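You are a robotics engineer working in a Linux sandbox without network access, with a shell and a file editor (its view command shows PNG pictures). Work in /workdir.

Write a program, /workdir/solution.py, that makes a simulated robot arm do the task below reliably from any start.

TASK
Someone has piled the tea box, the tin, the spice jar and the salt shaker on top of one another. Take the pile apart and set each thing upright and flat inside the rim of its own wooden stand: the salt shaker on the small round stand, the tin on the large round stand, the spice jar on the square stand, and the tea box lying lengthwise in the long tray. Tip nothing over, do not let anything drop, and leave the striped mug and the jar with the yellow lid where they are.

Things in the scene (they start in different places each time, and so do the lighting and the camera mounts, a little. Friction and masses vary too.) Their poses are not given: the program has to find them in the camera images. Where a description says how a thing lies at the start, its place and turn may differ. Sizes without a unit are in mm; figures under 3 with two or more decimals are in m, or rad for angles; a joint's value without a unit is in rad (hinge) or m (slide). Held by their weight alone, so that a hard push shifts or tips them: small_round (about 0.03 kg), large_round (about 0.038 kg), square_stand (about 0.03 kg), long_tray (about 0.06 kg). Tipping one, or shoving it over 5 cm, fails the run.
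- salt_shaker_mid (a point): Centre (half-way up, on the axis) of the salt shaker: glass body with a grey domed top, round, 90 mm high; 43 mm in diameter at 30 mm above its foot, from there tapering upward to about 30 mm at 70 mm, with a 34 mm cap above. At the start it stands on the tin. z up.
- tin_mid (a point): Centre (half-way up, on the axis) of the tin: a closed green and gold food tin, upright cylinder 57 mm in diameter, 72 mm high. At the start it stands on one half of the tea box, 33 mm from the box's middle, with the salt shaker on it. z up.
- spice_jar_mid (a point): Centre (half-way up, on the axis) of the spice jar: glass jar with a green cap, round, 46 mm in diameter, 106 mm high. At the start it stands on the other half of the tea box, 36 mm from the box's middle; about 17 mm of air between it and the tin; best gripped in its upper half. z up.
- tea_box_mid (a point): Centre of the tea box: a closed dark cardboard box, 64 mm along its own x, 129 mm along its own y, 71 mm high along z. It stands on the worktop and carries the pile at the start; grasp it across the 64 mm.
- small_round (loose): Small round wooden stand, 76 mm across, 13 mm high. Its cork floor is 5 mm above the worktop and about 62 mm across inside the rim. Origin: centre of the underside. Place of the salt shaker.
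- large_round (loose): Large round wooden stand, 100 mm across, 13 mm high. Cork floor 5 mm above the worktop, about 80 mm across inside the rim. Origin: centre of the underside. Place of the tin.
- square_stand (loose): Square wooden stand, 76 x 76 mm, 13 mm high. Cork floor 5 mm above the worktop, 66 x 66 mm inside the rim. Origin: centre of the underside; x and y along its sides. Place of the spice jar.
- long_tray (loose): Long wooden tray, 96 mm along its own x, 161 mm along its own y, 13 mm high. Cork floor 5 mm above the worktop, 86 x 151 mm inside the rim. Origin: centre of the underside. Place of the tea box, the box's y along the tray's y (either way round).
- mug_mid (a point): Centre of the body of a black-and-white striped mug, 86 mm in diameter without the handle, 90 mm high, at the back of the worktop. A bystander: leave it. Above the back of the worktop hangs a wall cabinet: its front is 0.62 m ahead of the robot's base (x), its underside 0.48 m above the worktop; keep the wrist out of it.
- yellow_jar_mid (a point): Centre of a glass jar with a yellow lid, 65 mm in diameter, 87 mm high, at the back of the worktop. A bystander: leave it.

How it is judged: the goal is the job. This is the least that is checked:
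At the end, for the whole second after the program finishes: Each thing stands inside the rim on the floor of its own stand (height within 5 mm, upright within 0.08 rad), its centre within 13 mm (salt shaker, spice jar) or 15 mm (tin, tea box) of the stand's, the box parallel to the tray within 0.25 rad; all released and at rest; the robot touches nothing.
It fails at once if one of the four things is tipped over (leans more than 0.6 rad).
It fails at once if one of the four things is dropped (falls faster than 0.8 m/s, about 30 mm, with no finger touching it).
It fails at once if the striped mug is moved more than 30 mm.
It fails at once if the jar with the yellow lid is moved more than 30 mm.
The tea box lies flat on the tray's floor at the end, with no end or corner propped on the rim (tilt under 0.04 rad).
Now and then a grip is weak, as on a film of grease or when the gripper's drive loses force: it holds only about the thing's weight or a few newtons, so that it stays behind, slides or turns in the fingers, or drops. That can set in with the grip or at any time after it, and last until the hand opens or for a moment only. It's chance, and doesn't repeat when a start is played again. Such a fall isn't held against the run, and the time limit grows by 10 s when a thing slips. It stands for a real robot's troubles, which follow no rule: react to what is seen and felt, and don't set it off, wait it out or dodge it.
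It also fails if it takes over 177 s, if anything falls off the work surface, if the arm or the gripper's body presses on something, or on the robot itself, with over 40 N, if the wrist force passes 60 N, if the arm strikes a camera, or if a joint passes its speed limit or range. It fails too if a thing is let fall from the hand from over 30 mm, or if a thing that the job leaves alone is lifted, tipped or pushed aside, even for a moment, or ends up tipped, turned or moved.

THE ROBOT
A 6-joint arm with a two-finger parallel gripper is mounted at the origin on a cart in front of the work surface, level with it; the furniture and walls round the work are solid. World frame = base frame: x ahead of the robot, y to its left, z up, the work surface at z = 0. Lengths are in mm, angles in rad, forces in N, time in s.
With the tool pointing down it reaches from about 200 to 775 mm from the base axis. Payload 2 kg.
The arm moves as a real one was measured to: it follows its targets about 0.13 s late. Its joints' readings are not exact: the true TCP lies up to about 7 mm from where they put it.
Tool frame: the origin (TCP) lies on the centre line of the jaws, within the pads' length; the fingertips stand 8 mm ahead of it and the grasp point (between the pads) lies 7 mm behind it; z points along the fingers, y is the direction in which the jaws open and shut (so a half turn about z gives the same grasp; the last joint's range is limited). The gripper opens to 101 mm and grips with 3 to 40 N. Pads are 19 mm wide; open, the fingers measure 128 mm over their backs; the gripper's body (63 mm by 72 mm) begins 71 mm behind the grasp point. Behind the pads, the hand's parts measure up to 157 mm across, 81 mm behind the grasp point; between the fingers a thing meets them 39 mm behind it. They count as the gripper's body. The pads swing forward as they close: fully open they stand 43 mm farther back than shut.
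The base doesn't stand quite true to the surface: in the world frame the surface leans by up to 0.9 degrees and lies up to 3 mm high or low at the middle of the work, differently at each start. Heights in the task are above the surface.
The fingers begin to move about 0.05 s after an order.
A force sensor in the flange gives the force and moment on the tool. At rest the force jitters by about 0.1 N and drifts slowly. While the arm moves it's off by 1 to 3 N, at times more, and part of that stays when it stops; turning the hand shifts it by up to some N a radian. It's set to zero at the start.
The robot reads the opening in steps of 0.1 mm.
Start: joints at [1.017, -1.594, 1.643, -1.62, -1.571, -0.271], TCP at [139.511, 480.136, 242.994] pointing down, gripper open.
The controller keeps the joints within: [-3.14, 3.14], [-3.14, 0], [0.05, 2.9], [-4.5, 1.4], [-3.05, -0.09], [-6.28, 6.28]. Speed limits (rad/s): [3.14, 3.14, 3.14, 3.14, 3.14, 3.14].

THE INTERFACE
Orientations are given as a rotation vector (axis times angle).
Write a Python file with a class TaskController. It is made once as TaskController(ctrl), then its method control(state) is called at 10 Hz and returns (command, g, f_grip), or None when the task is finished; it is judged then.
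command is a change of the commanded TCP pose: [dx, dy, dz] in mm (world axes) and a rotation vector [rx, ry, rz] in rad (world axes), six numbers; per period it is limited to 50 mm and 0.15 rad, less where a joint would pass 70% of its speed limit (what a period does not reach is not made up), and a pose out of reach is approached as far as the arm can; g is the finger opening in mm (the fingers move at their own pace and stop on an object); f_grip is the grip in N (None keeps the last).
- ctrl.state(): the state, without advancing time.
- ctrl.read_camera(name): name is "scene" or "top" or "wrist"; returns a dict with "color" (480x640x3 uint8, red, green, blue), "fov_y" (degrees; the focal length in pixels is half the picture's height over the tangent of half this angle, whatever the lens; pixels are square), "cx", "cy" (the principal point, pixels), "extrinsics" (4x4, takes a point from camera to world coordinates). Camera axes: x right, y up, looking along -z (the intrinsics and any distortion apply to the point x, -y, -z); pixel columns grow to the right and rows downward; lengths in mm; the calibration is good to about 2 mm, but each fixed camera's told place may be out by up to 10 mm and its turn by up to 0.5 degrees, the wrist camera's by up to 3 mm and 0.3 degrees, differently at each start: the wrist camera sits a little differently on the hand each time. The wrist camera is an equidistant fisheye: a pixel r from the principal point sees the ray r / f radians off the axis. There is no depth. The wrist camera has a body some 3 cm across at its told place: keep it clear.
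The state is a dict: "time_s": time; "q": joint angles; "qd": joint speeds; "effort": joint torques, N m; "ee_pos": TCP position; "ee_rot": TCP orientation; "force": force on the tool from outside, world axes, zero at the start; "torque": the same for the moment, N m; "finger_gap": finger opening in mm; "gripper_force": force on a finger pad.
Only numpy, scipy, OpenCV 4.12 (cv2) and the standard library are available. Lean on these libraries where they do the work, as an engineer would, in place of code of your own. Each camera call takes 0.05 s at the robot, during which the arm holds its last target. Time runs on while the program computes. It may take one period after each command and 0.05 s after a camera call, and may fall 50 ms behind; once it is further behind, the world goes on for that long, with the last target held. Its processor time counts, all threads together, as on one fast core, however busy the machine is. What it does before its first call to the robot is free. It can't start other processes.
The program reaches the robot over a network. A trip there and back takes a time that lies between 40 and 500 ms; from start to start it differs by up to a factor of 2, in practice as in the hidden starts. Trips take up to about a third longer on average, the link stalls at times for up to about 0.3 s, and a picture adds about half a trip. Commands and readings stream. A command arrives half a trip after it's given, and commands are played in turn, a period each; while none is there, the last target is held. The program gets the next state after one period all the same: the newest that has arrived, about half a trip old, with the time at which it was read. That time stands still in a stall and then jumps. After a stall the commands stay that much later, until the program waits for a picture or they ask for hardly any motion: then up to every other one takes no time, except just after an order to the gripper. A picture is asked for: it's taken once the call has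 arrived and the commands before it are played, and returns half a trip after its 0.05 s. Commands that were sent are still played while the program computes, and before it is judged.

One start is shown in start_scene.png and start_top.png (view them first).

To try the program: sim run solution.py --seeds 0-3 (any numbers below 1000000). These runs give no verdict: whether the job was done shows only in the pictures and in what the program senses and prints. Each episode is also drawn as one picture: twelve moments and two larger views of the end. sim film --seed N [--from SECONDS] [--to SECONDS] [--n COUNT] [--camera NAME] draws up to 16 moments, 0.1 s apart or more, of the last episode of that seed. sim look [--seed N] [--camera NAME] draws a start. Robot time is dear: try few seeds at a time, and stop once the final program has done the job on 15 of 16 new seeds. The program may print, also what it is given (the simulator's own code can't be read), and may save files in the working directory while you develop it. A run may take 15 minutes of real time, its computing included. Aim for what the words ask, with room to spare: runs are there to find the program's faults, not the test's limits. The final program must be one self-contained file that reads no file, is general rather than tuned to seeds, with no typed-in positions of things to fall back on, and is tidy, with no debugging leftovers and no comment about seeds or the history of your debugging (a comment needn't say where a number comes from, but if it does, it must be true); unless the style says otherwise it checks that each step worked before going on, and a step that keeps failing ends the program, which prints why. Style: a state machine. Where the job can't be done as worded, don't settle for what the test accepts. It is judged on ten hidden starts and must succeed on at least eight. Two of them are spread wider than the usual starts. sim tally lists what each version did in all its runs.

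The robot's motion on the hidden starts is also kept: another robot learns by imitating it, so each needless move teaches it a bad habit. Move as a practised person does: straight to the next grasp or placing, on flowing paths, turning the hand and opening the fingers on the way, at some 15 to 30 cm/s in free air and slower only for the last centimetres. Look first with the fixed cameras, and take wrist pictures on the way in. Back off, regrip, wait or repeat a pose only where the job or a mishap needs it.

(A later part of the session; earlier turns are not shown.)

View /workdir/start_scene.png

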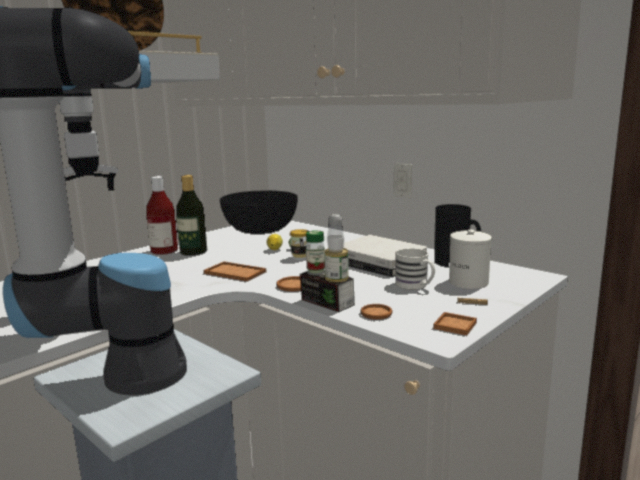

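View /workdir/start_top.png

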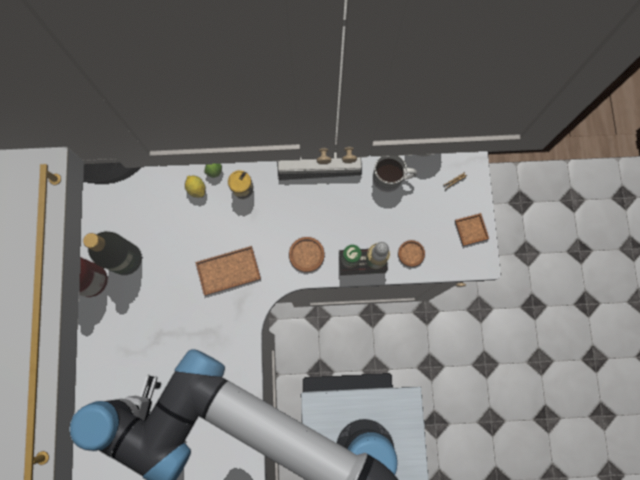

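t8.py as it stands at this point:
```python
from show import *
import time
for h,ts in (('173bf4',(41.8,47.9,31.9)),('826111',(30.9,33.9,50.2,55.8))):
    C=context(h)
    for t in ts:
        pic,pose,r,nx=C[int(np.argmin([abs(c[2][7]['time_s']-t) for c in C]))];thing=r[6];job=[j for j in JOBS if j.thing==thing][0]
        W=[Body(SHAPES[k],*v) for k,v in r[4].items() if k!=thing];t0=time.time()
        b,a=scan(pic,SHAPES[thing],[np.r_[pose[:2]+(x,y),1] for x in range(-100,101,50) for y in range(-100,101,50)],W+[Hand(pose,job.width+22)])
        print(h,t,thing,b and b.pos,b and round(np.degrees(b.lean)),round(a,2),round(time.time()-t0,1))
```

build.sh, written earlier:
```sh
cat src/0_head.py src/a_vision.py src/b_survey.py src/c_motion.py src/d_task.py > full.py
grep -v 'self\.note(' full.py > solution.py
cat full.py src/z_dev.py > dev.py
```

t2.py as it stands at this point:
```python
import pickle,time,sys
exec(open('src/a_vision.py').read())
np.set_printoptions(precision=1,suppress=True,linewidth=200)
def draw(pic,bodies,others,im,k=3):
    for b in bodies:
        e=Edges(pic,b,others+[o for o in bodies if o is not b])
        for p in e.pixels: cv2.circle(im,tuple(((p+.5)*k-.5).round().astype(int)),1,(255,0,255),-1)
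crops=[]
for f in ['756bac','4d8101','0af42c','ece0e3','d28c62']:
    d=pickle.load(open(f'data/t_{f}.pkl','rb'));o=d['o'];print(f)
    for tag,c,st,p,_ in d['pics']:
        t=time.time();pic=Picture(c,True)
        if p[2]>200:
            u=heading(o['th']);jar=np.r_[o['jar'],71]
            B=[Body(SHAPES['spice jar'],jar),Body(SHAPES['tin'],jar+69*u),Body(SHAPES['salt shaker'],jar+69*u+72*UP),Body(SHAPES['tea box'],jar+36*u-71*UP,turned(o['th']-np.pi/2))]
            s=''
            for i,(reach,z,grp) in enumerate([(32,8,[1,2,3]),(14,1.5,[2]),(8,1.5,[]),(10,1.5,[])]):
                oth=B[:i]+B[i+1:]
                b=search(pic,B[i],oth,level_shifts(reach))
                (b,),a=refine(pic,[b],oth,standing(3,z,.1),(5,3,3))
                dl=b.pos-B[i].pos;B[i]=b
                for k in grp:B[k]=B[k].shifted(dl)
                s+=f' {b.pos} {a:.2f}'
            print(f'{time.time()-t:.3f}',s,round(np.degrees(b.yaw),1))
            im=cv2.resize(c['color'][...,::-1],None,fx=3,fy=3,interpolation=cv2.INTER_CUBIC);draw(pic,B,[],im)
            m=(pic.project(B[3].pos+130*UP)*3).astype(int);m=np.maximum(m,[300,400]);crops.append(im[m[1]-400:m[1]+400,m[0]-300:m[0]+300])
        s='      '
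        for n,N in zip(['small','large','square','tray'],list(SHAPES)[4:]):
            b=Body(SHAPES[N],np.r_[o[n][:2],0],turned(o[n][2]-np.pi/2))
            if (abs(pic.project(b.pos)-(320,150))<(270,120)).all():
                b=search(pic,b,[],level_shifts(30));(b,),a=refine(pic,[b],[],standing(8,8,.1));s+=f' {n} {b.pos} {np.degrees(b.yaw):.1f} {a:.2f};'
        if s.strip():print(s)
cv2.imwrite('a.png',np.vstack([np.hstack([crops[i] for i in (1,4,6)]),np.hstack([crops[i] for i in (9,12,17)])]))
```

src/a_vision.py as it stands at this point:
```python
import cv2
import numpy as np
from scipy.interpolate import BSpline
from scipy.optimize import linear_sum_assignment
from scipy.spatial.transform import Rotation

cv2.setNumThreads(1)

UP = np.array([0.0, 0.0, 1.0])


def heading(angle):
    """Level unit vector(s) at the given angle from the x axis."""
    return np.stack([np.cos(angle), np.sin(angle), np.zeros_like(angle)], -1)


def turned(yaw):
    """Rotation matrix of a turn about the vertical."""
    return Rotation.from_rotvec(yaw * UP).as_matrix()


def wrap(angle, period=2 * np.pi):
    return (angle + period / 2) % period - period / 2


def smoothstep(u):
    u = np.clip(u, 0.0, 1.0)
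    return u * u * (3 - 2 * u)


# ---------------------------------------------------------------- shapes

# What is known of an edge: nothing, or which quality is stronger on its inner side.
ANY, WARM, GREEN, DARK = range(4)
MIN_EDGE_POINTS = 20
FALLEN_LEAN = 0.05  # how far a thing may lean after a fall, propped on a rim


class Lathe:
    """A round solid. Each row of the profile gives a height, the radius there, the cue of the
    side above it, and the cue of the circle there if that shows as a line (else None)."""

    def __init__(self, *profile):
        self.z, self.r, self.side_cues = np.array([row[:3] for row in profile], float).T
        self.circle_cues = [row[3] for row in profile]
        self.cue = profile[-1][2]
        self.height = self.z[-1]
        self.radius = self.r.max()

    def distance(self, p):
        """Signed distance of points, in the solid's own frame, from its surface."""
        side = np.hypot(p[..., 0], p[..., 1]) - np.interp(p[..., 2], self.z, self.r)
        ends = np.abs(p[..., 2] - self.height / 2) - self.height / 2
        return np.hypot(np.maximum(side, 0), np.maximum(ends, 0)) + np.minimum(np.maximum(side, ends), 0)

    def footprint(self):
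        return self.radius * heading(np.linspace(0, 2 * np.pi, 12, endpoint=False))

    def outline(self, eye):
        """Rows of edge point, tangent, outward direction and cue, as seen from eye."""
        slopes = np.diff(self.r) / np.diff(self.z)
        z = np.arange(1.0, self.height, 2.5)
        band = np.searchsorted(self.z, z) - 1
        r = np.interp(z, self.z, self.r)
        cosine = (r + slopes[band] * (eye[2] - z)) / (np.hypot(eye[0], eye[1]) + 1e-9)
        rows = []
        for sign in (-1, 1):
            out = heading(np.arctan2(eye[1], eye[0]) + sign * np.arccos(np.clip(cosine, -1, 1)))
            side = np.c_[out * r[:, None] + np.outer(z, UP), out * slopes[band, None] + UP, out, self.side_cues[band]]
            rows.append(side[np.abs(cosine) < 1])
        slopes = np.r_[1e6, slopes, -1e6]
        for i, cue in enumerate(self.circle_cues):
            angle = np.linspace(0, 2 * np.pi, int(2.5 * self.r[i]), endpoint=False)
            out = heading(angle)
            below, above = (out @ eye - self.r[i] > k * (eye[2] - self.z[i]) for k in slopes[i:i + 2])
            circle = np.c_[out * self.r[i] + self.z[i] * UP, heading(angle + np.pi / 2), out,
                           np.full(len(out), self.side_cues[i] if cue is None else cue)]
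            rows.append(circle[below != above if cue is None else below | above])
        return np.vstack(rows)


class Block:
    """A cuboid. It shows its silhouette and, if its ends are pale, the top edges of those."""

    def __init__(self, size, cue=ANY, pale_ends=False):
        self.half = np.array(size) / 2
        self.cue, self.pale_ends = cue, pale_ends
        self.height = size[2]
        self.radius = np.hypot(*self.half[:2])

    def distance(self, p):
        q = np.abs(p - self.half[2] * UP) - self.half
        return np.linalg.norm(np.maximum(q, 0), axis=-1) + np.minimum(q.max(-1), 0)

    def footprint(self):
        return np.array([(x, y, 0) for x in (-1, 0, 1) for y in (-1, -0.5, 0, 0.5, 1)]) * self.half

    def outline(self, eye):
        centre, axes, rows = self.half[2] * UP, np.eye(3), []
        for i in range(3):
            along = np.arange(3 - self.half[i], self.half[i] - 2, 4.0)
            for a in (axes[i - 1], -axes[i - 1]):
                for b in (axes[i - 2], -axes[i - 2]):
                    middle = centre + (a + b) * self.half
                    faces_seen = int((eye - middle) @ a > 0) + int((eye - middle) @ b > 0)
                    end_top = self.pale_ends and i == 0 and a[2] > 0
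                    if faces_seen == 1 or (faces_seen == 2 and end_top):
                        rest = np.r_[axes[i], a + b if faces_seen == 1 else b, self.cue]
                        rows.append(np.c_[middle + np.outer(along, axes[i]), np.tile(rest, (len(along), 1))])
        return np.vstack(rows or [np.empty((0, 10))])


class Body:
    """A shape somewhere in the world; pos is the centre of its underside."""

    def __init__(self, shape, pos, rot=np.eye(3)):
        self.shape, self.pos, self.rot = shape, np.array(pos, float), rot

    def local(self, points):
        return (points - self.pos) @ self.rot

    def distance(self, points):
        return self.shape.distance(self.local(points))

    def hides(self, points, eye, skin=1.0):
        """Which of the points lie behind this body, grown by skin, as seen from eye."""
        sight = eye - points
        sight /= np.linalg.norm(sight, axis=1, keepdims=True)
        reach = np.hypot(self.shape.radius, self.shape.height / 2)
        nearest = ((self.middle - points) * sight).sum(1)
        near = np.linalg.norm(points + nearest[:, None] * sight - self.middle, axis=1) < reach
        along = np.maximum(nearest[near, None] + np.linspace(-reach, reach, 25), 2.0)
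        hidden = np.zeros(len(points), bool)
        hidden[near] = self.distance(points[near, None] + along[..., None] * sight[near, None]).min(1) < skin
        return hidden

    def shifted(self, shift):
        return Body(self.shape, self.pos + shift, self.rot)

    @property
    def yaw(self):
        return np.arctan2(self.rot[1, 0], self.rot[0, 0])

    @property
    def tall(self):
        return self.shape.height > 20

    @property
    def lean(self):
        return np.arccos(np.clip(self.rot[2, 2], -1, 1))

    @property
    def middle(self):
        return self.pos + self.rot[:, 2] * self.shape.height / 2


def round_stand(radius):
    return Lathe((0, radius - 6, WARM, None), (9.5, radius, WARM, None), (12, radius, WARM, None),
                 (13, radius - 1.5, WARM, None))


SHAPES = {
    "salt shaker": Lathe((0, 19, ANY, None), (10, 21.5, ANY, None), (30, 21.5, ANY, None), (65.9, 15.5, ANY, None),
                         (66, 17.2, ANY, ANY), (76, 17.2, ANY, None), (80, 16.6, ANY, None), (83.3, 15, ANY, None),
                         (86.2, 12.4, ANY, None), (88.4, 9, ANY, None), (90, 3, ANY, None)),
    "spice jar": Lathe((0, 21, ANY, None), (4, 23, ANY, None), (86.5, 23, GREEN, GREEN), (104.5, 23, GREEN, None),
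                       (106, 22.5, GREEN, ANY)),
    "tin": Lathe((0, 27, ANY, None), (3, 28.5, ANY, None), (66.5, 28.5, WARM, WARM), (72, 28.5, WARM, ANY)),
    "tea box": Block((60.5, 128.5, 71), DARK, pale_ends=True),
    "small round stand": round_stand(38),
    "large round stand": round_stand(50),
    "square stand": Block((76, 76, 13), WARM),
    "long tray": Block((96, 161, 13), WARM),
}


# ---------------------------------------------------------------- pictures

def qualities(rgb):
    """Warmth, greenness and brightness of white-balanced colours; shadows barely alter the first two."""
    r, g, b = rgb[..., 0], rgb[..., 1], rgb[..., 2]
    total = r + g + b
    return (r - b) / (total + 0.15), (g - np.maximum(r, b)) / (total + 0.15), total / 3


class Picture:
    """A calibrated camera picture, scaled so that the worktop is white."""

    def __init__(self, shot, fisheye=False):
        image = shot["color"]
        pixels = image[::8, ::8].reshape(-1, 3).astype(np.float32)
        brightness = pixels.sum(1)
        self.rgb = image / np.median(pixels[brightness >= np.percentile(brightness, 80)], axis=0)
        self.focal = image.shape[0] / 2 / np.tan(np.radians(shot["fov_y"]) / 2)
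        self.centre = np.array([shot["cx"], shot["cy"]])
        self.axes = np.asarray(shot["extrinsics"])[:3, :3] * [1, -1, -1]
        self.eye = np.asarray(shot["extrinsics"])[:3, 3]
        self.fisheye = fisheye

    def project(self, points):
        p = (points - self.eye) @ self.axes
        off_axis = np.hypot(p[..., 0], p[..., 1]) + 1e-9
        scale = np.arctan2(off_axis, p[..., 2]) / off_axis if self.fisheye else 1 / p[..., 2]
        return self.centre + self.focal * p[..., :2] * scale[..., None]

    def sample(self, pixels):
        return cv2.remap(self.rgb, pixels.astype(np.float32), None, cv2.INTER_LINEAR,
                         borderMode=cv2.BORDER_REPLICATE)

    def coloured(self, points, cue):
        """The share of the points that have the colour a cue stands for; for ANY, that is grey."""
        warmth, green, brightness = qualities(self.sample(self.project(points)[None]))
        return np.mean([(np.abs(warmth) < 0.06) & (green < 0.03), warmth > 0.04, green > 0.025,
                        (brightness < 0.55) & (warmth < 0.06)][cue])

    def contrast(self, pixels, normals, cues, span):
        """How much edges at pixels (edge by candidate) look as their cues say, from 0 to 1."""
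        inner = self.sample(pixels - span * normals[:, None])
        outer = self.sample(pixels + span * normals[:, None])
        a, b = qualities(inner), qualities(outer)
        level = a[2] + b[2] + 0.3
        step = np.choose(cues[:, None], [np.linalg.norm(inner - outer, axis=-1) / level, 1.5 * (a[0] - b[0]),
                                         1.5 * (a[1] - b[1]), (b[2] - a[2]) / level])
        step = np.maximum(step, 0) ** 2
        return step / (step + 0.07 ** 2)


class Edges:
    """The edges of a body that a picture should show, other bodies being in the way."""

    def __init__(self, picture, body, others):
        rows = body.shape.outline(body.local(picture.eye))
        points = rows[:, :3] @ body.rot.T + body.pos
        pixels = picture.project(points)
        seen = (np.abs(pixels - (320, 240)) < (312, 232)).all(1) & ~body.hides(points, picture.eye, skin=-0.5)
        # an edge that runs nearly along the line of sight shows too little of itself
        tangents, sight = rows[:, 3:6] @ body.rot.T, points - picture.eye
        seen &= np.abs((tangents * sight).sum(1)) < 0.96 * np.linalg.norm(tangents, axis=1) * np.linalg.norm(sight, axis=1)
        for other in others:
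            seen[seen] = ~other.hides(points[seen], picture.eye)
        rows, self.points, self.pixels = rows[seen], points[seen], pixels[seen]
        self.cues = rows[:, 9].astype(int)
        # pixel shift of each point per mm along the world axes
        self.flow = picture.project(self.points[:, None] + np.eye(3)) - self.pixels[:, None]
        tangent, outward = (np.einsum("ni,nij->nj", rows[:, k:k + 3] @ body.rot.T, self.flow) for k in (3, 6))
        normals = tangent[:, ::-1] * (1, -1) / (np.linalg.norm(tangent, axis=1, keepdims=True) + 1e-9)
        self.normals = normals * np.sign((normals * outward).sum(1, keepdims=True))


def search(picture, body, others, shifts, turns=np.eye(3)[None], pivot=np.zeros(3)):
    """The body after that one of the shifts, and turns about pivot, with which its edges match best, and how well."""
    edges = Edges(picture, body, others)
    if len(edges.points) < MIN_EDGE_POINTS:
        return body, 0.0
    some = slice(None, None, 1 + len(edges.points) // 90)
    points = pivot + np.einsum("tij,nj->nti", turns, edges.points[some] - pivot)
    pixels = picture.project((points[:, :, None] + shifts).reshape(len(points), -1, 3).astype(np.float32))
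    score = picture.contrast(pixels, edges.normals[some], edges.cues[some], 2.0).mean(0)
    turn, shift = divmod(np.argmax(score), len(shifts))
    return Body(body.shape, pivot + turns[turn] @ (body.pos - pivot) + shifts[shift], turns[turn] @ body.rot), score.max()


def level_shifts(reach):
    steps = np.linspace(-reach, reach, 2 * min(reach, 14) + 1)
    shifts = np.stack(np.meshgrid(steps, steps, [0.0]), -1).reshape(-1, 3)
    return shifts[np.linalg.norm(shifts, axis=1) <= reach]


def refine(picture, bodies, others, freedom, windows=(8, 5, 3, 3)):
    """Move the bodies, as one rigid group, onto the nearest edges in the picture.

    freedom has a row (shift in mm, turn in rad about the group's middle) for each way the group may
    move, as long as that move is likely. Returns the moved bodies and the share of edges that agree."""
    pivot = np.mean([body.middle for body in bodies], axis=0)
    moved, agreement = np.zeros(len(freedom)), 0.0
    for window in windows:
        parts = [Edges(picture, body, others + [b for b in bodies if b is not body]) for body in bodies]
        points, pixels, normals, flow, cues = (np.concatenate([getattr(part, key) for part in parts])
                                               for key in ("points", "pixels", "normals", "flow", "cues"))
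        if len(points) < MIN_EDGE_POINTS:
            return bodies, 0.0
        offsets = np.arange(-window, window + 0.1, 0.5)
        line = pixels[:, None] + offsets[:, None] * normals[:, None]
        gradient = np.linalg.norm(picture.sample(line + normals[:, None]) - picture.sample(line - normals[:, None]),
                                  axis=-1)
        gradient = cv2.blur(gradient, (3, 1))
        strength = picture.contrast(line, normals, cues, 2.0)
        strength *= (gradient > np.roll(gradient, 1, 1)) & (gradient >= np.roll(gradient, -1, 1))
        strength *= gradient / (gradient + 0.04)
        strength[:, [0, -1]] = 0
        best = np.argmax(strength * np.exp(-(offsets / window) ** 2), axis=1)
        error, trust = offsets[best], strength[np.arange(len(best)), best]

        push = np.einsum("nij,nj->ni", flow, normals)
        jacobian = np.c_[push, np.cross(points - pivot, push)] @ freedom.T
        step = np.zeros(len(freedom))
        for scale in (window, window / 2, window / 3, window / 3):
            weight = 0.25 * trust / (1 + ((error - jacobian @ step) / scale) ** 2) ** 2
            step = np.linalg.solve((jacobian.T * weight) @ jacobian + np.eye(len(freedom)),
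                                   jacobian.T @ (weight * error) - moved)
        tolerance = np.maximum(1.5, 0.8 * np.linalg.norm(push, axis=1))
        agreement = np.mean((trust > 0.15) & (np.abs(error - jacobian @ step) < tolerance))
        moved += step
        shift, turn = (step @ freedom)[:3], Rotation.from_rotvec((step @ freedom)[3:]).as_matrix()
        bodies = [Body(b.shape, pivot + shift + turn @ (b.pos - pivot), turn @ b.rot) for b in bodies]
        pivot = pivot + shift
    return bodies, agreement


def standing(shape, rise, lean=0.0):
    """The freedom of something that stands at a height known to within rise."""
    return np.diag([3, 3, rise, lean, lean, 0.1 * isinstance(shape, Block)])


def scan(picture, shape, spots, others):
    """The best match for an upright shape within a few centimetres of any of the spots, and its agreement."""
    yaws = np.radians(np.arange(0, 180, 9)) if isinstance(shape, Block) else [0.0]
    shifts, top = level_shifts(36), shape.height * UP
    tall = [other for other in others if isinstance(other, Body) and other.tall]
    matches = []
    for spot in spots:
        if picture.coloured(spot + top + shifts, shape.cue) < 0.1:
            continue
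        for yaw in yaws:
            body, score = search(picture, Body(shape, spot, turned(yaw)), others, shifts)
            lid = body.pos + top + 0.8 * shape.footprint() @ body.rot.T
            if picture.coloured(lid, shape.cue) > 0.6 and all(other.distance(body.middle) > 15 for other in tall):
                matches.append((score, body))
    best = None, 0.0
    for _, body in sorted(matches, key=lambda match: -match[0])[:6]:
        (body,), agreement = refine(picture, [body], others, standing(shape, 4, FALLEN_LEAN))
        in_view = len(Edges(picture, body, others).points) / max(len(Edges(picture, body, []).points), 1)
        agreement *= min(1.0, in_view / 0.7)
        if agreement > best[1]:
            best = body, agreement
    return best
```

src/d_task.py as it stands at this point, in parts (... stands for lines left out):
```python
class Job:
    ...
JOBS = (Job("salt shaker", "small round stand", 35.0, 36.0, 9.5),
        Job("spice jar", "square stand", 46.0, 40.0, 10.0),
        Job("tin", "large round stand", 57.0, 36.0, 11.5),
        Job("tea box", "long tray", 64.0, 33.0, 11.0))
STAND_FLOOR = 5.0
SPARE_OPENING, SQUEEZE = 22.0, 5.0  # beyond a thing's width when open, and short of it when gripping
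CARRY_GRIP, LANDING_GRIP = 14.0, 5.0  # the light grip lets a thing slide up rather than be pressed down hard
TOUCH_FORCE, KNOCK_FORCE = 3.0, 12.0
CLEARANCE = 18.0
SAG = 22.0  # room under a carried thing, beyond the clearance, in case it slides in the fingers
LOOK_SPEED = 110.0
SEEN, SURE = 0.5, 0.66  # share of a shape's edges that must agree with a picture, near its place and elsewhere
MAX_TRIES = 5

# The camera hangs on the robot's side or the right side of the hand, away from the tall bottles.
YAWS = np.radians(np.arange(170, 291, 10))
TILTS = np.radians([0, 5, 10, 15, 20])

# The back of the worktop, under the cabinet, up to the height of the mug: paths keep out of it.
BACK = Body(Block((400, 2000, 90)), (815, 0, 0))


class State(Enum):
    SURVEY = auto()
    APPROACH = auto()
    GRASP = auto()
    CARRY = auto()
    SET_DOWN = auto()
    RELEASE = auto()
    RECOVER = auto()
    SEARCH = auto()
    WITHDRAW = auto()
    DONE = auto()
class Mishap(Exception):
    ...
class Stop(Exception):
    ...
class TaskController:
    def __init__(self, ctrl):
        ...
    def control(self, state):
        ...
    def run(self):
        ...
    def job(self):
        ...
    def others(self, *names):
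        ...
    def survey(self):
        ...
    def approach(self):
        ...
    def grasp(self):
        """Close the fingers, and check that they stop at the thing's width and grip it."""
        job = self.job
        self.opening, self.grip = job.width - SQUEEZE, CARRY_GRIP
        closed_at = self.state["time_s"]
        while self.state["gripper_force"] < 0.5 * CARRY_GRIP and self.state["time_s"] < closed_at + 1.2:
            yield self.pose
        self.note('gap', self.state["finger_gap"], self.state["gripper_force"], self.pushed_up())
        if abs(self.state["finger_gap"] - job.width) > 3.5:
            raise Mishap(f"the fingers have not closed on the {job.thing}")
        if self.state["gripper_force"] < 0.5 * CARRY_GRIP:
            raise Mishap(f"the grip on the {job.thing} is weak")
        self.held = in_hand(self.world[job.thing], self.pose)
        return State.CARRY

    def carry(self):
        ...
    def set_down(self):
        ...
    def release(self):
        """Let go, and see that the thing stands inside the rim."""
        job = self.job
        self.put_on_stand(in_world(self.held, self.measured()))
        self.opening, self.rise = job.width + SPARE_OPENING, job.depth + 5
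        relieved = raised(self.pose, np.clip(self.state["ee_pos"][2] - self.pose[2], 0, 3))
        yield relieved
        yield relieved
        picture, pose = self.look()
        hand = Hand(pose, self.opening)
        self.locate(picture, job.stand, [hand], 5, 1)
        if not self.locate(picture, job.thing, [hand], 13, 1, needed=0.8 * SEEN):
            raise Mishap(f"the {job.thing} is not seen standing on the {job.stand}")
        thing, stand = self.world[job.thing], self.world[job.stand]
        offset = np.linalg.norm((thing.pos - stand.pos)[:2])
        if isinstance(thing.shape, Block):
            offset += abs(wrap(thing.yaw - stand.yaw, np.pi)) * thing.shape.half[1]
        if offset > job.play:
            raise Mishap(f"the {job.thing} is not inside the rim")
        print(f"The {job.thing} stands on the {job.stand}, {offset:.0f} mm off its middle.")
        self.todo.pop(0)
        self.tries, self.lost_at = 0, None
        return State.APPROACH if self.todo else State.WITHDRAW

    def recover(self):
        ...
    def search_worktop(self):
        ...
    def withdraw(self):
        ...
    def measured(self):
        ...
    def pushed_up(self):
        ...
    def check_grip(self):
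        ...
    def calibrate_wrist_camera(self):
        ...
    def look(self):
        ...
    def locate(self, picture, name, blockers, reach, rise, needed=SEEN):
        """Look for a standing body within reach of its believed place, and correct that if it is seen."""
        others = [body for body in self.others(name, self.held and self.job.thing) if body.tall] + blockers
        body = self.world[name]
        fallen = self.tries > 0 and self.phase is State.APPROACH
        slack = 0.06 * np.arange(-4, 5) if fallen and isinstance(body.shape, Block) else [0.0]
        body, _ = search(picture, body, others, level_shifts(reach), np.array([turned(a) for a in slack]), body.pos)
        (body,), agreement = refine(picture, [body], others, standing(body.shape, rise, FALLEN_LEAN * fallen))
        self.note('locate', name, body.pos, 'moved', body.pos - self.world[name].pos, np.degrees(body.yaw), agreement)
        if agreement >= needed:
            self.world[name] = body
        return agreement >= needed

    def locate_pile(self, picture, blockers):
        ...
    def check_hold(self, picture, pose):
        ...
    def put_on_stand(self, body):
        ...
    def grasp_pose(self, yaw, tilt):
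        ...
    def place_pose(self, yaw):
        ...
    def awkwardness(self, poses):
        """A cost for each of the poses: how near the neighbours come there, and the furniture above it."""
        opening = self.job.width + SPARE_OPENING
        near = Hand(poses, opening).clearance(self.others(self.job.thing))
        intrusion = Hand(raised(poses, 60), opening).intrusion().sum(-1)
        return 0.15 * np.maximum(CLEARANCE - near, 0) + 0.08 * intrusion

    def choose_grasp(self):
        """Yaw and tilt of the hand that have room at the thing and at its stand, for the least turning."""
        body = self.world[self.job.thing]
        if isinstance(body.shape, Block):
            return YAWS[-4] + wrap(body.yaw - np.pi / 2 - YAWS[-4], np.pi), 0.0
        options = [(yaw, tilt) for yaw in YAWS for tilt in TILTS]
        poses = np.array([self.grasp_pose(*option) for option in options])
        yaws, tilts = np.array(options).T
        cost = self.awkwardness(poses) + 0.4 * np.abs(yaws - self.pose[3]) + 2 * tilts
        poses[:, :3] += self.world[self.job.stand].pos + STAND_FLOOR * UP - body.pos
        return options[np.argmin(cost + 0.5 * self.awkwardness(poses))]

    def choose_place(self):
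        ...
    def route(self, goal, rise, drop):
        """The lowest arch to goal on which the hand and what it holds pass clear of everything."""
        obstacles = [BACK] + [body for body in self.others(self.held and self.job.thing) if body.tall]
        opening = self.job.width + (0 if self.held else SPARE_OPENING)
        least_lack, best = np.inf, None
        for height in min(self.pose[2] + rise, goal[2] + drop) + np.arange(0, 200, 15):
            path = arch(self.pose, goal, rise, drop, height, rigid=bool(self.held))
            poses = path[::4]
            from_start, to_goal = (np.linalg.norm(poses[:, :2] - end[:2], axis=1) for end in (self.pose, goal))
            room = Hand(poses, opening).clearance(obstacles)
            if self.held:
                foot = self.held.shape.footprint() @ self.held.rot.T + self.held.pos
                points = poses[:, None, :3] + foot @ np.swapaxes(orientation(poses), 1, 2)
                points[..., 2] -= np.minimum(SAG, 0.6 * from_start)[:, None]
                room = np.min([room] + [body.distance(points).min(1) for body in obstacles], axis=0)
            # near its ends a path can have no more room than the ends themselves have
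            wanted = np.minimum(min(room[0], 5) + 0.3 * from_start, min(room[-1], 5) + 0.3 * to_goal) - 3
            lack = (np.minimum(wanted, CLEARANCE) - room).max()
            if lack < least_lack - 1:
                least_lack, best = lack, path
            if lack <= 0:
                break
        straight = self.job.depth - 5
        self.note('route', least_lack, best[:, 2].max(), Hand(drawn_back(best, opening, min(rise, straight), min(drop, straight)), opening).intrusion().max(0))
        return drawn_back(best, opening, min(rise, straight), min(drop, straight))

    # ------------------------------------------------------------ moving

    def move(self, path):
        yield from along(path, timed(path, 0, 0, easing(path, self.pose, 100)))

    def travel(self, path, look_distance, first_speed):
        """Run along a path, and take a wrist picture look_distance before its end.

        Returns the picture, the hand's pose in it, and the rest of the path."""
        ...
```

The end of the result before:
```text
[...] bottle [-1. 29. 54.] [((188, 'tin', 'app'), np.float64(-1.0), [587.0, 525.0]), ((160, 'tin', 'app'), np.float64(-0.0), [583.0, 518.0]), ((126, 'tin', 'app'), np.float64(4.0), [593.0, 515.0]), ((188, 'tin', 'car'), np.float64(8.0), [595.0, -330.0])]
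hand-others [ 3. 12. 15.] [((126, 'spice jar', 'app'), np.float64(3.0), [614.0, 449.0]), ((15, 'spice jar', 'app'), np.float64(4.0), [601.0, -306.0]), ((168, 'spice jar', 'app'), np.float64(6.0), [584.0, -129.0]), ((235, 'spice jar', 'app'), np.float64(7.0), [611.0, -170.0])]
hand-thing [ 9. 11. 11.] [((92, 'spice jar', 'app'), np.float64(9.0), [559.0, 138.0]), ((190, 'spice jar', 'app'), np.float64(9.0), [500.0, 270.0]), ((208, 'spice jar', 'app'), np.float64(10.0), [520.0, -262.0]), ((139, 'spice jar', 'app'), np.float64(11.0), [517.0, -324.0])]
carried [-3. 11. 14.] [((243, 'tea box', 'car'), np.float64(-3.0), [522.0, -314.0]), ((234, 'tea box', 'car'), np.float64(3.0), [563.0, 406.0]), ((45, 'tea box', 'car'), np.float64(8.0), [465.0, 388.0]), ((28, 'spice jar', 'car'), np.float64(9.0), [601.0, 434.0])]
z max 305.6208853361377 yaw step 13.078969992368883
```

```bash
cd /workdir; python3 - <<'E'
s=open('src/a_vision.py').read()
a=s.index("def standing(");b=s.index("def scan(")
s=s[:a]+'''def fit(picture, body, others, reach, rise, fallen=False):
    """Find a standing body within reach of its believed place, its height being known to about rise.

    A fallen one may also have turned, or lean on a rim. Returns the body and its agreement."""
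    square = isinstance(body.shape, Block)
    turns = np.array([turned(yaw) for yaw in (0.06 * np.arange(-4, 5) if fallen and square else [0.0])])
    body, _ = search(picture, body, others, level_shifts(reach), turns, body.pos)
    (body,), agreement = refine(picture, [body], others, np.diag([3, 3, rise, 0.05 * fallen, 0.05 * fallen, 0.1 * square]))
    return body, agreement


'''+s[b:]
s=s.replace("FALLEN_LEAN = 0.05  # how far a thing may lean after a fall, propped on a rim\n","")
s=s.replace("(body,), agreement = refine(picture, [body], others, standing(shape, 4, FALLEN_LEAN))","body, agreement = fit(picture, body, others, 10, 4, fallen=True)")
s=s.replace("np.arange(0, 180, 9)","np.arange(0, 180, 12)")
open('src/a_vision.py','w').write(s)
s=open('src/d_task.py').read()
a=s.index("        body = self.world[name]\n        fallen");b=s.index("        self.note('locate'")
s=s[:a]+'''        fallen = self.tries > 0 and self.phase is State.APPROACH
        body, agreement = fit(picture, self.world[name], others, reach, rise, fallen)
'''+s[b:]
s=s.replace('''# The back of the worktop, under the cabinet, up to the height of the mug: paths keep out of it.
BACK = Body(Block((400, 2000, 90)), (815, 0, 0))
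''','''# Cluttered zones to keep out of: under the cabinet, as high as the mug, and under the shelf, as high as the bottles.
BACK = Body(Block((400, 2000, 90)), (815, 0, 0))
LEFT = Body(Block((600, 300, 280)), (700, 720, 0))
''')
s=s.replace("clearance(self.others(self.job.thing))","clearance(self.others(self.job.thing) + [LEFT])").replace("obstacles = [BACK] +","obstacles = [BACK, LEFT] +")
s=s.replace("cost + 0.5 * self.awkwardness(poses)","cost + self.awkwardness(poses)")
s=s.replace('''        hand = Hand(pose, self.opening)
        self.locate(picture, job.stand''','''        self.state = self.ctrl.state()
        if not (yield from self.wait_for(lambda: self.state["finger_gap"] > job.width + SPARE_OPENING / 3)):
            raise Stop(f"the fingers do not let go of the {job.thing}")
        hand = Hand(pose, self.opening)
        self.locate(picture, job.stand''')
s=s.replace('''        closed_at = self.state["time_s"]
        while self.state["gripper_force"] < 0.5 * CARRY_GRIP and self.state["time_s"] < closed_at + 1.2:
            yield self.pose
''','''        firm = yield from self.wait_for(lambda: self.state["gripper_force"] > 0.5 * CARRY_GRIP)
''').replace('''        if self.state["gripper_force"] < 0.5 * CARRY_GRIP:
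            raise''','''        if not firm:
            raise''')
s=s.replace('''    def move(self, path):
''','''    def wait_for(self, condition, patience=1.5):
        """Hold still until the condition is met; returns whether it was, within patience."""
        deadline = self.state["time_s"] + patience
        while not condition() and self.state["time_s"] < deadline:
            yield self.pose
        return condition()

    def move(self, path):
''')
open('src/d_task.py','w').write(s)
open('src/0_head.py','w').write('''"""Take a pile of four things apart and stand each on its own wooden stand.

The top camera gives an overview. On the way in to each grasp and each placing, a wrist picture
corrects the aim: the edges of the known shapes are fitted to it. A thing is lowered until its stand
is felt, and is checked in a picture as the fingers open. One that slips away is found and taken again.

Lengths are in mm, angles in rad, forces in N, times in s.
"""
from collections import deque
from dataclasses import dataclass
from enum import Enum, auto

''')
E
sh build.sh; python3 t8.py; python3 t9.py | cut -c1-200; sim run dev.py --seeds 17,20,21,23,25,26 > run.log; grep -v -e route -e "locate.*stand" -e " grasp " -e drawn run.log | cut -c1-120
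```

```text
173bf4 41.8 tea box None None 0.0 0.1
173bf4 47.9 tea box None None 0.0 0.1
173bf4 31.9 tea box [500.7  27.2   6.9] 1 0.97 3.2
826111 30.9 tin [ 542.5 -292.8    4. ] 3 0.8 0.2
826111 33.9 tin [ 542.4 -293.     2.8] 3 0.75 0.2
826111 50.2 tea box [350.8 192.    1.7] 1 0.45 2.0
826111 55.8 tea box [344.5   3.2   0.8] 1 0.6 1.8
cabinet [10. 14. 14.] [((49, 'tea box', 'car'), np.float64(10.0), [605.0, 472.0]), ((115, 'tea box', 'car'), np.float64(11.0), [601.0, 245.0]), ((245, 'tea box', 'car'), np.float64(12.0), [604.0, -13.
shelf [19. 19. 23.] [((212, 'salt shaker', 'app'), np.float64(19.0), [539.0, 500.0]), ((13, 'salt shaker', 'app'), np.float64(19.0), [471.0, 511.0]), ((102, 'salt shaker', 'app'), np.float64(19.0), [5
knob [12. 14. 19.] [((25, 'tea box', 'car'), np.float64(12.0), [566.0, -298.0]), ((34, 'tea box', 'car'), np.float64(12.0), [569.0, 496.0]), ((144, 'salt shaker', 'car'), np.float64(12.0), [554.0, -1.
bottle [21. 34. 55.] [((48, 'spice jar', 'app'), np.float64(21.0), [584.0, 529.0]), ((160, 'tin', 'app'), np.float64(24.0), [583.0, 518.0]), ((42, 'tin', 'app'), np.float64(24.0), [608.0, 523.0]), ((1
hand-others [ 4. 11. 15.] [((15, 'spice jar', 'app'), np.float64(4.0), [601.0, -306.0]), ((126, 'spice jar', 'app'), np.float64(6.0), [614.0, 449.0]), ((168, 'spice jar', 'app'), np.float64(6.0), [584
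hand-thing [ 9. 11. 11.] [((92, 'spice jar', 'app'), np.float64(9.0), [559.0, 138.0]), ((190, 'spice jar', 'app'), np.float64(9.0), [500.0, 270.0]), ((208, 'spice jar', 'app'), np.float64(10.0), [520.
carried [-3. 11. 14.] [((243, 'tea box', 'car'), np.float64(-3.0), [522.0, -314.0]), ((234, 'tea box', 'car'), np.float64(3.0), [563.0, 406.0]), ((45, 'tea box', 'car'), np.float64(8.0), [465.0, 388.0
z max 305.6208853361377 yaw step 13.078969992368883
seed 17: ran (35.4 s)
  peaks (forces smoothed over 0.04 s; joint_speed as a share of its limit): {'wrist_N': 13.69, 'joint_speed': 0.41}
  printed:
    log 06feb7
    0.0 eye [-3.4  0.5  0.1] 0.46
    2.8 locate spice jar [473.4 334.5  74.2] moved [11.4 -7.5  3.2] 0.0 0.85
    2.8 locate tin [499.1 400.8  74.1] moved [ 1.   1.9 -0. ] 0.0 0.79
    2.8 locate tea box [487.4 368.1   3.1] moved [ 1.1  0.1 -0. ] -19.2 1.0
    2.8 locate salt shaker [502.9 394.9 146.2] moved [ 3.8 -5.9  0.1] 0.0 0.86
    3.9 gap 35.45 12.48 4.65
    7.7 held same 0.77 moved [ 0.5 -0.5 -2.3] 0.23 0.85
    9.3 touch -4.0 -7.2 10.87
    9.7 locate salt shaker [ 480.7 -355.     3.1] moved [-1.3 -0.1 -0.1] 0.0 0.85
    The salt shaker stands on the small round stand, 1 mm off its middle.
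    13.0 locate spice jar [476.5 337.2  74.5] moved [3.1 2.7 0.3] 0.0 0.82
    14.1 gap 45.94 13.91 3.67
    16.8 held same 0.83 moved [ 1.4 -0.1 -2.8] 0.42 0.85
    18.4 touch -4.15 -7.2 11.57
    18.7 locate spice jar [ 489.2 -188.1    5.8] moved [-1.8 -1.2 -0.1] 0.0 0.87
    The spice jar stands on the square stand, 3 mm off its middle.
    21.7 locate tin [500.4 402.5  74.4] moved [1.3 1.7 0.3] 0.0 0.78
    22.7 gap 56.89 14.84 4.3
    24.3 held same 0.77 moved [-0.2 -0.1  2. ] 0.21 0.8
    25.8 touch -3.07 -5.9 8.47
    26.2 locate tin [527.6 149.9   8.6] moved [-0.7 -0.6  0.7] 0.0 0.76
    The tin stands on the large round stand, 2 mm off its middle.
    28.0 locate tea box [486.6 370.8   3.4] moved [-0.8  2.7  0.3] -19.04 0.57
    29.0 gap 63.84 17.99 2.96
    31.5 held same 0.61 moved [ 0.3 -0.4 -0.6] 0.12 0.59
    31.5 locate long tray [509.8 -16.6   2.5] moved [ 0.2  0.3 -0.7] 1.27 1.0
    33.1 touch -4.26 -7.2 10.43
    33.5 locate long tray [510.3 -16.5   2.5] moved [0.5 0.1 0. ] 1.22 1.0
    33.5 locate tea box [509.1 -18.2   8.6] moved [-0.7 -1.6  1.1] 1.2 0.85
    The tea box stands on the long tray, 2 mm off its middle.
    Done: all four things are in their stands.
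    cpu [ 61.4  71.   72.   74.8 104.8 159.4]
seed 20: ran (53.99 s)
  peaks (forces smoothed over 0.04 s; joint_speed as a share of its limit): {'wrist_N': 15.06, 'joint_speed': 0.41}
  printed:
    log 374b97
    0.0 eye [-1.7 -0.2  0.3] 0.52
    3.0 locate spice jar [505.  394.   69.4] moved [ 9.   8.  -1.6] 0.0 0.94
    3.0 locate tin [532.6 458.   69.5] moved [ 2.9 -0.4  0.1] 0.0 0.86
    3.0 locate tea box [521.1 424.4  -1.7] moved [ 3.2 -3.2 -0. ] -20.66 0.91
    3.0 locate salt shaker [534.7 457.6 141.4] moved [ 2.1 -0.4 -0. ] 0.0 0.85
    4.0 gap 35.11 12.83 2.87
    7.8 held same 0.81 moved [-1.4 -0.2 -0.8] 4.0 0.82
    8.8 touch 1.65 -0.6 3.62
    9.2 locate salt shaker [ 478.7 -233.5    7.2] moved [ 0.7 -0.2  0.5] 0.0 0.69
    The salt shaker stands on the small round stand, 1 mm off its middle.
    12.3 locate spice jar [507.3 396.2  69.7] moved [2.3 2.2 0.3] 0.0 0.8
    13.3 gap 45.94 14.45 3.34
    14.8 held same 0.78 moved [ 1.4 -0.3 -2.5] 0.43 0.85
    16.0 touch -1.05 -3.3 4.27
    16.4 locate spice jar [507.5 274.9   6.2] moved [-0.6 -0.4  0.7] 0.0 0.8
    The spice jar stands on the square stand, 1 mm off its middle.
    18.0 locate tin [532.9 460.2  70. ] moved [0.3 2.2 0.6] 0.0 0.78
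    19.1 gap 56.89 15.49 2.37
    22.9 held same 0.76 moved [-0.2 -0.  -2.4] 3.59 0.81
    24.1 touch 1.5 -1.3 7.41
    24.5 locate tin [ 570.  -325.4   10.6] moved [2.9 1.3 0.6] 0.0 0.67
    The tin stands on the large round stand, 4 mm off its middle.
    28.1 locate tea box [518.5 428.5   0.1] moved [-2.6  4.1  1.8] -20.45 0.92
    29.1 gap 63.95 17.09 4.09
    32.2 held same 0.59 moved [-10.7   0.3  -0.5] 14.7 0.51
    32.2 locate long tray [537.5 -77.5  -1.9] moved [-7.8  3.  -0.3] 177.2 0.83
    33.1 touch 3.67 1.4 10.06
    33.5 locate long tray [537.2 -77.6  -1.9] moved [-0.3 -0.1  0. ] 177.02 0.89
    33.5 locate tea box [532.2 -88.6   3.5] moved [ -5.6 -10.9   0.4] -3.11 0.55
    RELEASE: the tea box is not inside the rim.
    34.9 locate tea box [542.1 -94.5   2.8] moved [ 9.9 -5.8 -0.7] -2.13 0.75
    36.0 gap 64.07 14.64 4.19
    37.1 held same 0.16 moved [ 5.4  0.3 12.3] 26.18 0.39
    37.1 locate long tray [537.9 -77.4  -1.5] moved [0.7 0.2 0.3] 177.14 0.83
    38.1 touch 2.2 -0.6 12.36
    38.5 locate long tray [537.3 -78.   -1.5] moved [-0.5 -0.5  0. ] 176.97 0.91
    38.5 locate tea box [532.1 -88.9   3.6] moved [ -5.7 -11.2   0.1] -3.1 0.39
    RELEASE: the tea box is not seen standing on the long tray.
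    39.6 locate tea box [542.7 -94.7   4.5] moved [  4.9 -17.    1. ] -2.5 0.7
    40.7 gap 64.18 13.64 5.11
    41.7 held same 0.22 moved [9.3 0.  4. ] 9.03 0.35
    41.7 locate long tray [537.9 -77.5  -1.1] moved [0.6 0.5 0.4] 177.07 0.91
    42.9 touch 0.77 -2.0 14.09
    43.4 locate long tray [537.4 -77.8  -1.1] moved [-0.5 -0.3  0. ] 176.98 0.88
    43.4 locate tea box [539.4 -88.9   3.9] moved [  1.1 -11.3  -0. ] -3.5 0.36
    RELEASE: the tea box is not seen standing on the long tray.
    44.5 locate tea box [542.7 -94.7   4.3] moved [  4.4 -17.    0.4] -2.22 0.64
    45.6 gap 64.41 13.37 5.56
    46.6 held same 0.21 moved [9.1 0.4 5.5] 8.61 0.33
    46.6 locate long tray [538.  -77.5  -0.7] moved [0.6 0.3 0.4] 177.08 0.92
    47.5 touch 4.15 1.4 3.45
    47.9 locate long tray [537.5 -77.8  -0.7] moved [-0.5 -0.4  0. ] 176.99 0.88
    47.9 locate tea box [532.2 -88.7   4.4] moved [ -5.9 -11.    0. ] -3.14 0.47
    RELEASE: the tea box is not inside the rim.
    49.0 locate tea box [542.5 -94.5   4.3] moved [10.3 -5.8 -0. ] -2.26 0.67
    50.0 gap 63.84 13.37 6.14
    51.0 held same 0.26 moved [ 4.7  0.2 30.2] 1.02 0.34
    51.0 locate long tray [538.2 -77.5  -0.3] moved [0.7 0.3 0.4] 177.08 0.91
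    52.2 touch 1.91 -0.6 3.04
    52.7 locate long tray [537.7 -78.1  -0.3] moved [-0.5 -0.5  0. ] 176.95 0.91
    52.7 locate tea box [539.  -89.4   4.6] moved [  1.  -11.8  -0.1] -2.32 0.36
    RELEASE: the tea box is not seen standing on the long tray.
    Stopped: 5 tries with the tea box have failed.
    cpu [ 81.   83.6  98.3 108.5 118.7 125.4]
seed 21: ran (35.77 s)
  peaks (forces smoothed over 0.04 s; joint_speed as a share of its limit): {'wrist_N': 15.56, 'joint_speed': 0.42}
  printed:
    log b97ec6
    0.0 eye [-2.4 -0.2  0.7] 0.62
    2.9 locate spice jar [404.9 497.6  71.2] moved [ -5.1 -12.4   0.2] 0.0 0.94
    2.9 locate tin [401.9 427.8  71.2] moved [-3.  -0.8 -0. ] 0.0 0.87
    2.9 locate tea box [403.  462.2   0.2] moved [-1.9  0.6 -0. ] -179.47 1.0
    2.9 locate salt shaker [401.  427.1 143.2] moved [-0.9 -0.7  0. ] 0.0 0.92
    4.0 gap 35.23 12.51 3.87
    7.0 held same 0.92 moved [-0.2 -0.1  1.2] 0.66 0.89
    7.9 touch 3.54 0.1 3.42
    8.3 locate salt shaker [ 481.8 -179.3    7.7] moved [ 1.6 -0.2  0.4] 0.0 0.84
    The salt shaker stands on the small round stand, 1 mm off its middle.
    11.9 locate spice jar [403.7 499.6  71.8] moved [-1.2  2.   0.6] 0.0 0.8
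    12.9 gap 45.94 14.27 1.83
    17.1 held same 0.73 moved [ 2.2 -0.  -3. ] 0.73 0.8
    18.3 touch 0.2 -2.0 8.71
    18.7 locate spice jar [ 500.5 -319.8   10.8] moved [ 0.6 -0.2  1.3] 0.0 0.67
    The spice jar stands on the square stand, 0 mm off its middle.
    22.3 locate tin [402.8 429.9  71.8] moved [0.9 2.1 0.6] 0.0 0.77
    23.3 gap 56.89 14.64 2.84
    25.1 held same 0.66 moved [ 2.4 -0.1 -3.3] 0.61 0.86
    26.3 touch -0.06 -2.0 8.08
    26.8 locate tin [514.1 190.8   7.8] moved [-0.2 -0.7  1.9] 0.0 0.76
    The tin stands on the large round stand, 1 mm off its middle.
    28.8 locate tea box [400.2 463.2   1.8] moved [-2.8  1.   1.6] -179.31 0.89
    29.8 gap 63.84 16.11 4.89
    32.4 held same 0.82 moved [ 1.1  0.7 -1. ] 0.7 0.78
    32.4 locate long tray [521.2  28.6   3. ] moved [-6.   1.5  2.8] 4.34 1.0
    33.4 touch 2.02 -0.6 4.04
    33.8 locate long tray [521.7  28.7   3.6] moved [0.5 0.1 0.6] 4.14 0.96
    33.8 locate tea box [520.5  28.2   9.5] moved [-0.6 -0.4  1.5] -175.65 0.77
    The tea box stands on the long tray, 2 mm off its middle.
    Done: all four things are in their stands.
    cpu [ 61.1  63.8  69.2  70.5 102.2 125. ]
seed 23: ran (34.59 s)
  peaks (forces smoothed over 0.04 s; joint_speed as a share of its limit): {'wrist_N': 14.24, 'joint_speed': 0.4}
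  printed:
    log 523bf8
    0.0 eye [-1.1 -0.3  0. ] 0.5
    3.2 locate spice jar [547.5 260.3  72.8] moved [1.5 6.3 1.8] 0.0 0.85
    3.2 locate tin [561.4 329.   72.9] moved [-0.4  1.3  0.1] 0.0 0.9
    3.2 locate tea box [557.2 294.    1.8] moved [ 2.2 -1.5 -0. ] -12.0 0.99
    3.2 locate salt shaker [560.3 327.8 144.9] moved [-1.1 -1.2  0. ] 0.0 0.75
    4.2 gap 35.11 12.64 4.02
    7.4 held same 0.67 moved [-1.8 -0.4 -2.3] 4.31 0.77
    8.7 touch 0.41 -2.0 9.27
    9.1 locate salt shaker [ 565.2 -206.1   11.2] moved [ 1.1 -0.5  0.6] 0.01 0.66
    The salt shaker stands on the small round stand, 2 mm off its middle.
    12.0 locate spice jar [549.4 263.1  73.5] moved [1.9 2.8 0.7] 0.0 0.84
    13.0 gap 45.94 14.59 0.42
    14.5 held same 0.76 moved [ 2.3  0.  -4.1] 0.05 0.92
    The spice jar has shifted in the fingers; allowing for it.
    15.6 touch 1.76 -1.3 10.57
    16.0 locate spice jar [530.5 159.5  10.8] moved [0.5 0.6 1.2] 0.0 0.77
    The spice jar stands on the square stand, 1 mm off its middle.
    17.7 locate tin [561.5 330.2  73.9] moved [0.2 1.2 0.9] 0.0 0.79
    18.9 gap 56.89 15.58 3.59
    22.4 held same 0.67 moved [ 2.  -0.  -3.2] 0.92 0.74
    23.7 touch -0.26 -3.3 7.67
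    24.2 locate tin [ 535.4 -325.    14.2] moved [-0.1 -1.2  1. ] 0.0 0.63
    The tin stands on the large round stand, 1 mm off its middle.
    27.4 locate tea box [553.8 295.7   3.5] moved [-3.3  1.7  1.7] -11.85 0.8
    28.4 gap 63.84 16.52 5.39
    30.9 held same 0.64 moved [1.1 0.  0.7] 0.86 0.7
    30.9 locate long tray [503.5 -14.7   5.8] moved [-2.3  1.1  4. ] 175.43 0.95
    32.2 touch -0.94 -3.3 6.29
    32.6 locate long tray [503.6 -14.8   5.9] moved [ 0.1 -0.1  0. ] 175.09 0.9
    32.6 locate tea box [503.1 -15.5  12.1] moved [-0.3 -0.9  1.3] -4.44 0.69
    The tea box stands on the long tray, 1 mm off its middle.
    Done: all four things are in their stands.
    cpu [ 70.2  72.6  75.1  76.  117.  138.2]
seed 25: ran (34.08 s)
  peaks (forces smoothed over 0.04 s; joint_speed as a share of its limit): {'wrist_N': 15.62, 'joint_speed': 0.41}
  printed:
    log 93ce3a
    0.0 eye [-0.2  1.6  0.5] 0.56
    2.9 locate spice jar [504.4 484.3  71.7] moved [16.4  4.3  0.7] 0.0 0.94
    2.9 locate tin [494.8 415.2  71.6] moved [-2.3 -0.4 -0. ] 0.0 0.85
    2.9 locate tea box [499.7 448.7   0.7] moved [-0.9  0.2 -0. ] 174.56 0.93
    2.9 locate salt shaker [493.6 414.9 143.7] moved [-1.2 -0.3  0. ] 0.0 0.8
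    4.0 gap 34.54 12.46 4.46
    7.2 held same 0.83 moved [ 0.2 -0.6 -1.1] 0.46 0.93
    8.6 touch -0.08 -3.3 13.71
    9.1 locate salt shaker [ 496.6 -232.6    7.5] moved [ 0.4 -0.4  0.7] 0.01 0.76
    The salt shaker stands on the small round stand, 0 mm off its middle.
    12.6 locate spice jar [503.3 486.7  72.2] moved [-1.1  2.4  0.5] 0.0 0.81
    13.6 gap 45.94 14.79 2.37
    16.9 held same 0.87 moved [ 1.2 -0.3 -1.3] 0.8 0.84
    18.1 touch 0.06 -2.0 6.77
    18.5 locate spice jar [501.2 -98.4   7.5] moved [ 0.8 -0.2  0.5] 0.0 0.79
    The spice jar stands on the square stand, 1 mm off its middle.
    21.3 locate tin [496.1 417.4  72. ] moved [1.2 2.1 0.4] 0.0 0.83
    22.3 gap 56.89 15.5 3.76
    23.8 held same 0.85 moved [ 0.6 -0.3 -0.8] 0.17 0.84
    24.9 touch 0.89 -1.3 10.69
    25.3 locate tin [535.3 248.9   6.1] moved [ 0.2 -0.4  1.2] 0.0 0.81
    The tin stands on the large round stand, 1 mm off its middle.
    27.1 locate tea box [497.8 451.9   1.5] moved [-1.9  3.1  0.9] 174.7 0.94
    28.0 gap 63.84 18.16 3.2
    30.4 held same 0.73 moved [ 0.4 -0.1  1.4] 0.96 0.71
    30.4 locate long tray [526.1  68.    2.2] moved [-5.2 -2.5  1.5] 178.05 0.96
    31.6 touch -0.39 -3.3 6.83
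    32.2 locate long tray [526.9  68.1   2.5] moved [0.8 0.1 0.3] 177.49 0.99
    32.2 locate tea box [526.4  68.1   7.2] moved [ 0.3  0.1 -0. ] 178.04 0.57
    The tea box stands on the long tray, 1 mm off its middle.
    Done: all four things are in their stands.
    cpu [ 69.9  72.   75.3  75.7  98.7 144.1]
seed 26: ran (33.58 s)
  peaks (forces smoothed over 0.04 s; joint_speed as a share of its limit): {'wrist_N': 15.86, 'joint_speed': 0.41}
  printed:
    log 502652
    0.0 eye [0.6 0.6 0.2] 0.48
    3.3 locate spice jar [584.9 315.4  67.6] moved [18.9 -6.6 -3.4] 0.0 0.96
    3.3 locate tin [569.4 247.5  67.6] moved [ 2.4 -1.2  0. ] 0.0 0.84
    3.3 locate tea box [578.8 279.9  -3.4] moved [ 3.2 -0.7 -0. ] 170.39 0.95
    3.3 locate salt shaker [571.9 248.6 139.4] moved [ 2.5  1.1 -0.2] 0.0 0.84
    4.4 gap 35.34 12.27 6.18
    7.0 held same 0.73 moved [-4.3 -0.3 -2.8] 14.01 0.8
    8.0 touch 2.45 -0.6 5.09
    8.5 locate salt shaker [ 581.2 -204.4    1.7] moved [1.  0.5 0.1] 0.0 0.67
    The salt shaker stands on the small round stand, 1 mm off its middle.
    11.4 locate spice jar [581.4 322.5  67.8] moved [-3.5  7.1  0.2] 0.0 0.72
    12.6 gap 46.06 12.04 5.49
    14.6 held same 0.63 moved [ 2.7 -0.  -4.4] 0.3 0.81
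    The spice jar has shifted in the fingers; allowing for it.
    15.5 touch 4.51 0.1 12.85
    16.0 locate spice jar [516.3 136.2   0.6] moved [2.3 1.2 0.1] 0.01 0.49
    The spice jar stands on the square stand, 2 mm off its middle.
    17.6 locate tin [569.1 251.4  67.9] moved [-0.3  3.9  0.3] 0.0 0.74
    18.6 gap 56.89 15.29 2.41
    21.7 held same 0.77 moved [ 2.1 -0.1 -3.1] 0.58 0.78
    22.7 touch 2.32 -0.6 10.26
    23.2 locate tin [ 506.  -339.9    2.9] moved [-0.4 -0.7 -0. ] 0.0 0.76
    The tin stands on the large round stand, 1 mm off its middle.
    26.6 locate tea box [572.8 287.   -2.4] moved [-6.1  7.1  1. ] 170.51 0.88
    27.6 gap 63.73 18.13 0.55
    29.8 held same 0.33 moved [ 3.9  0.6 -1.8] 0.76 0.61
    The tea box has shifted in the fingers; allowing for it.
    29.8 locate long tray [529.8 -23.8  -1.7] moved [-4.6 -0.4  1.7] 168.78 1.0
    31.1 touch 1.29 -2.0 12.43
    31.6 locate long tray [529.3 -23.2  -1.7] moved [-0.5  0.6  0. ] 168.31 0.87
    31.6 locate tea box [530.7 -22.8   3.4] moved [1.1 1.  0.1] 168.73 0.52
    The tea box stands on the long tray, 2 mm off its middle.
    Done: all four things are in their stands.
    cpu [ 73.7  77.9  78.4  81.   97.5 145.3]
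6 run
```

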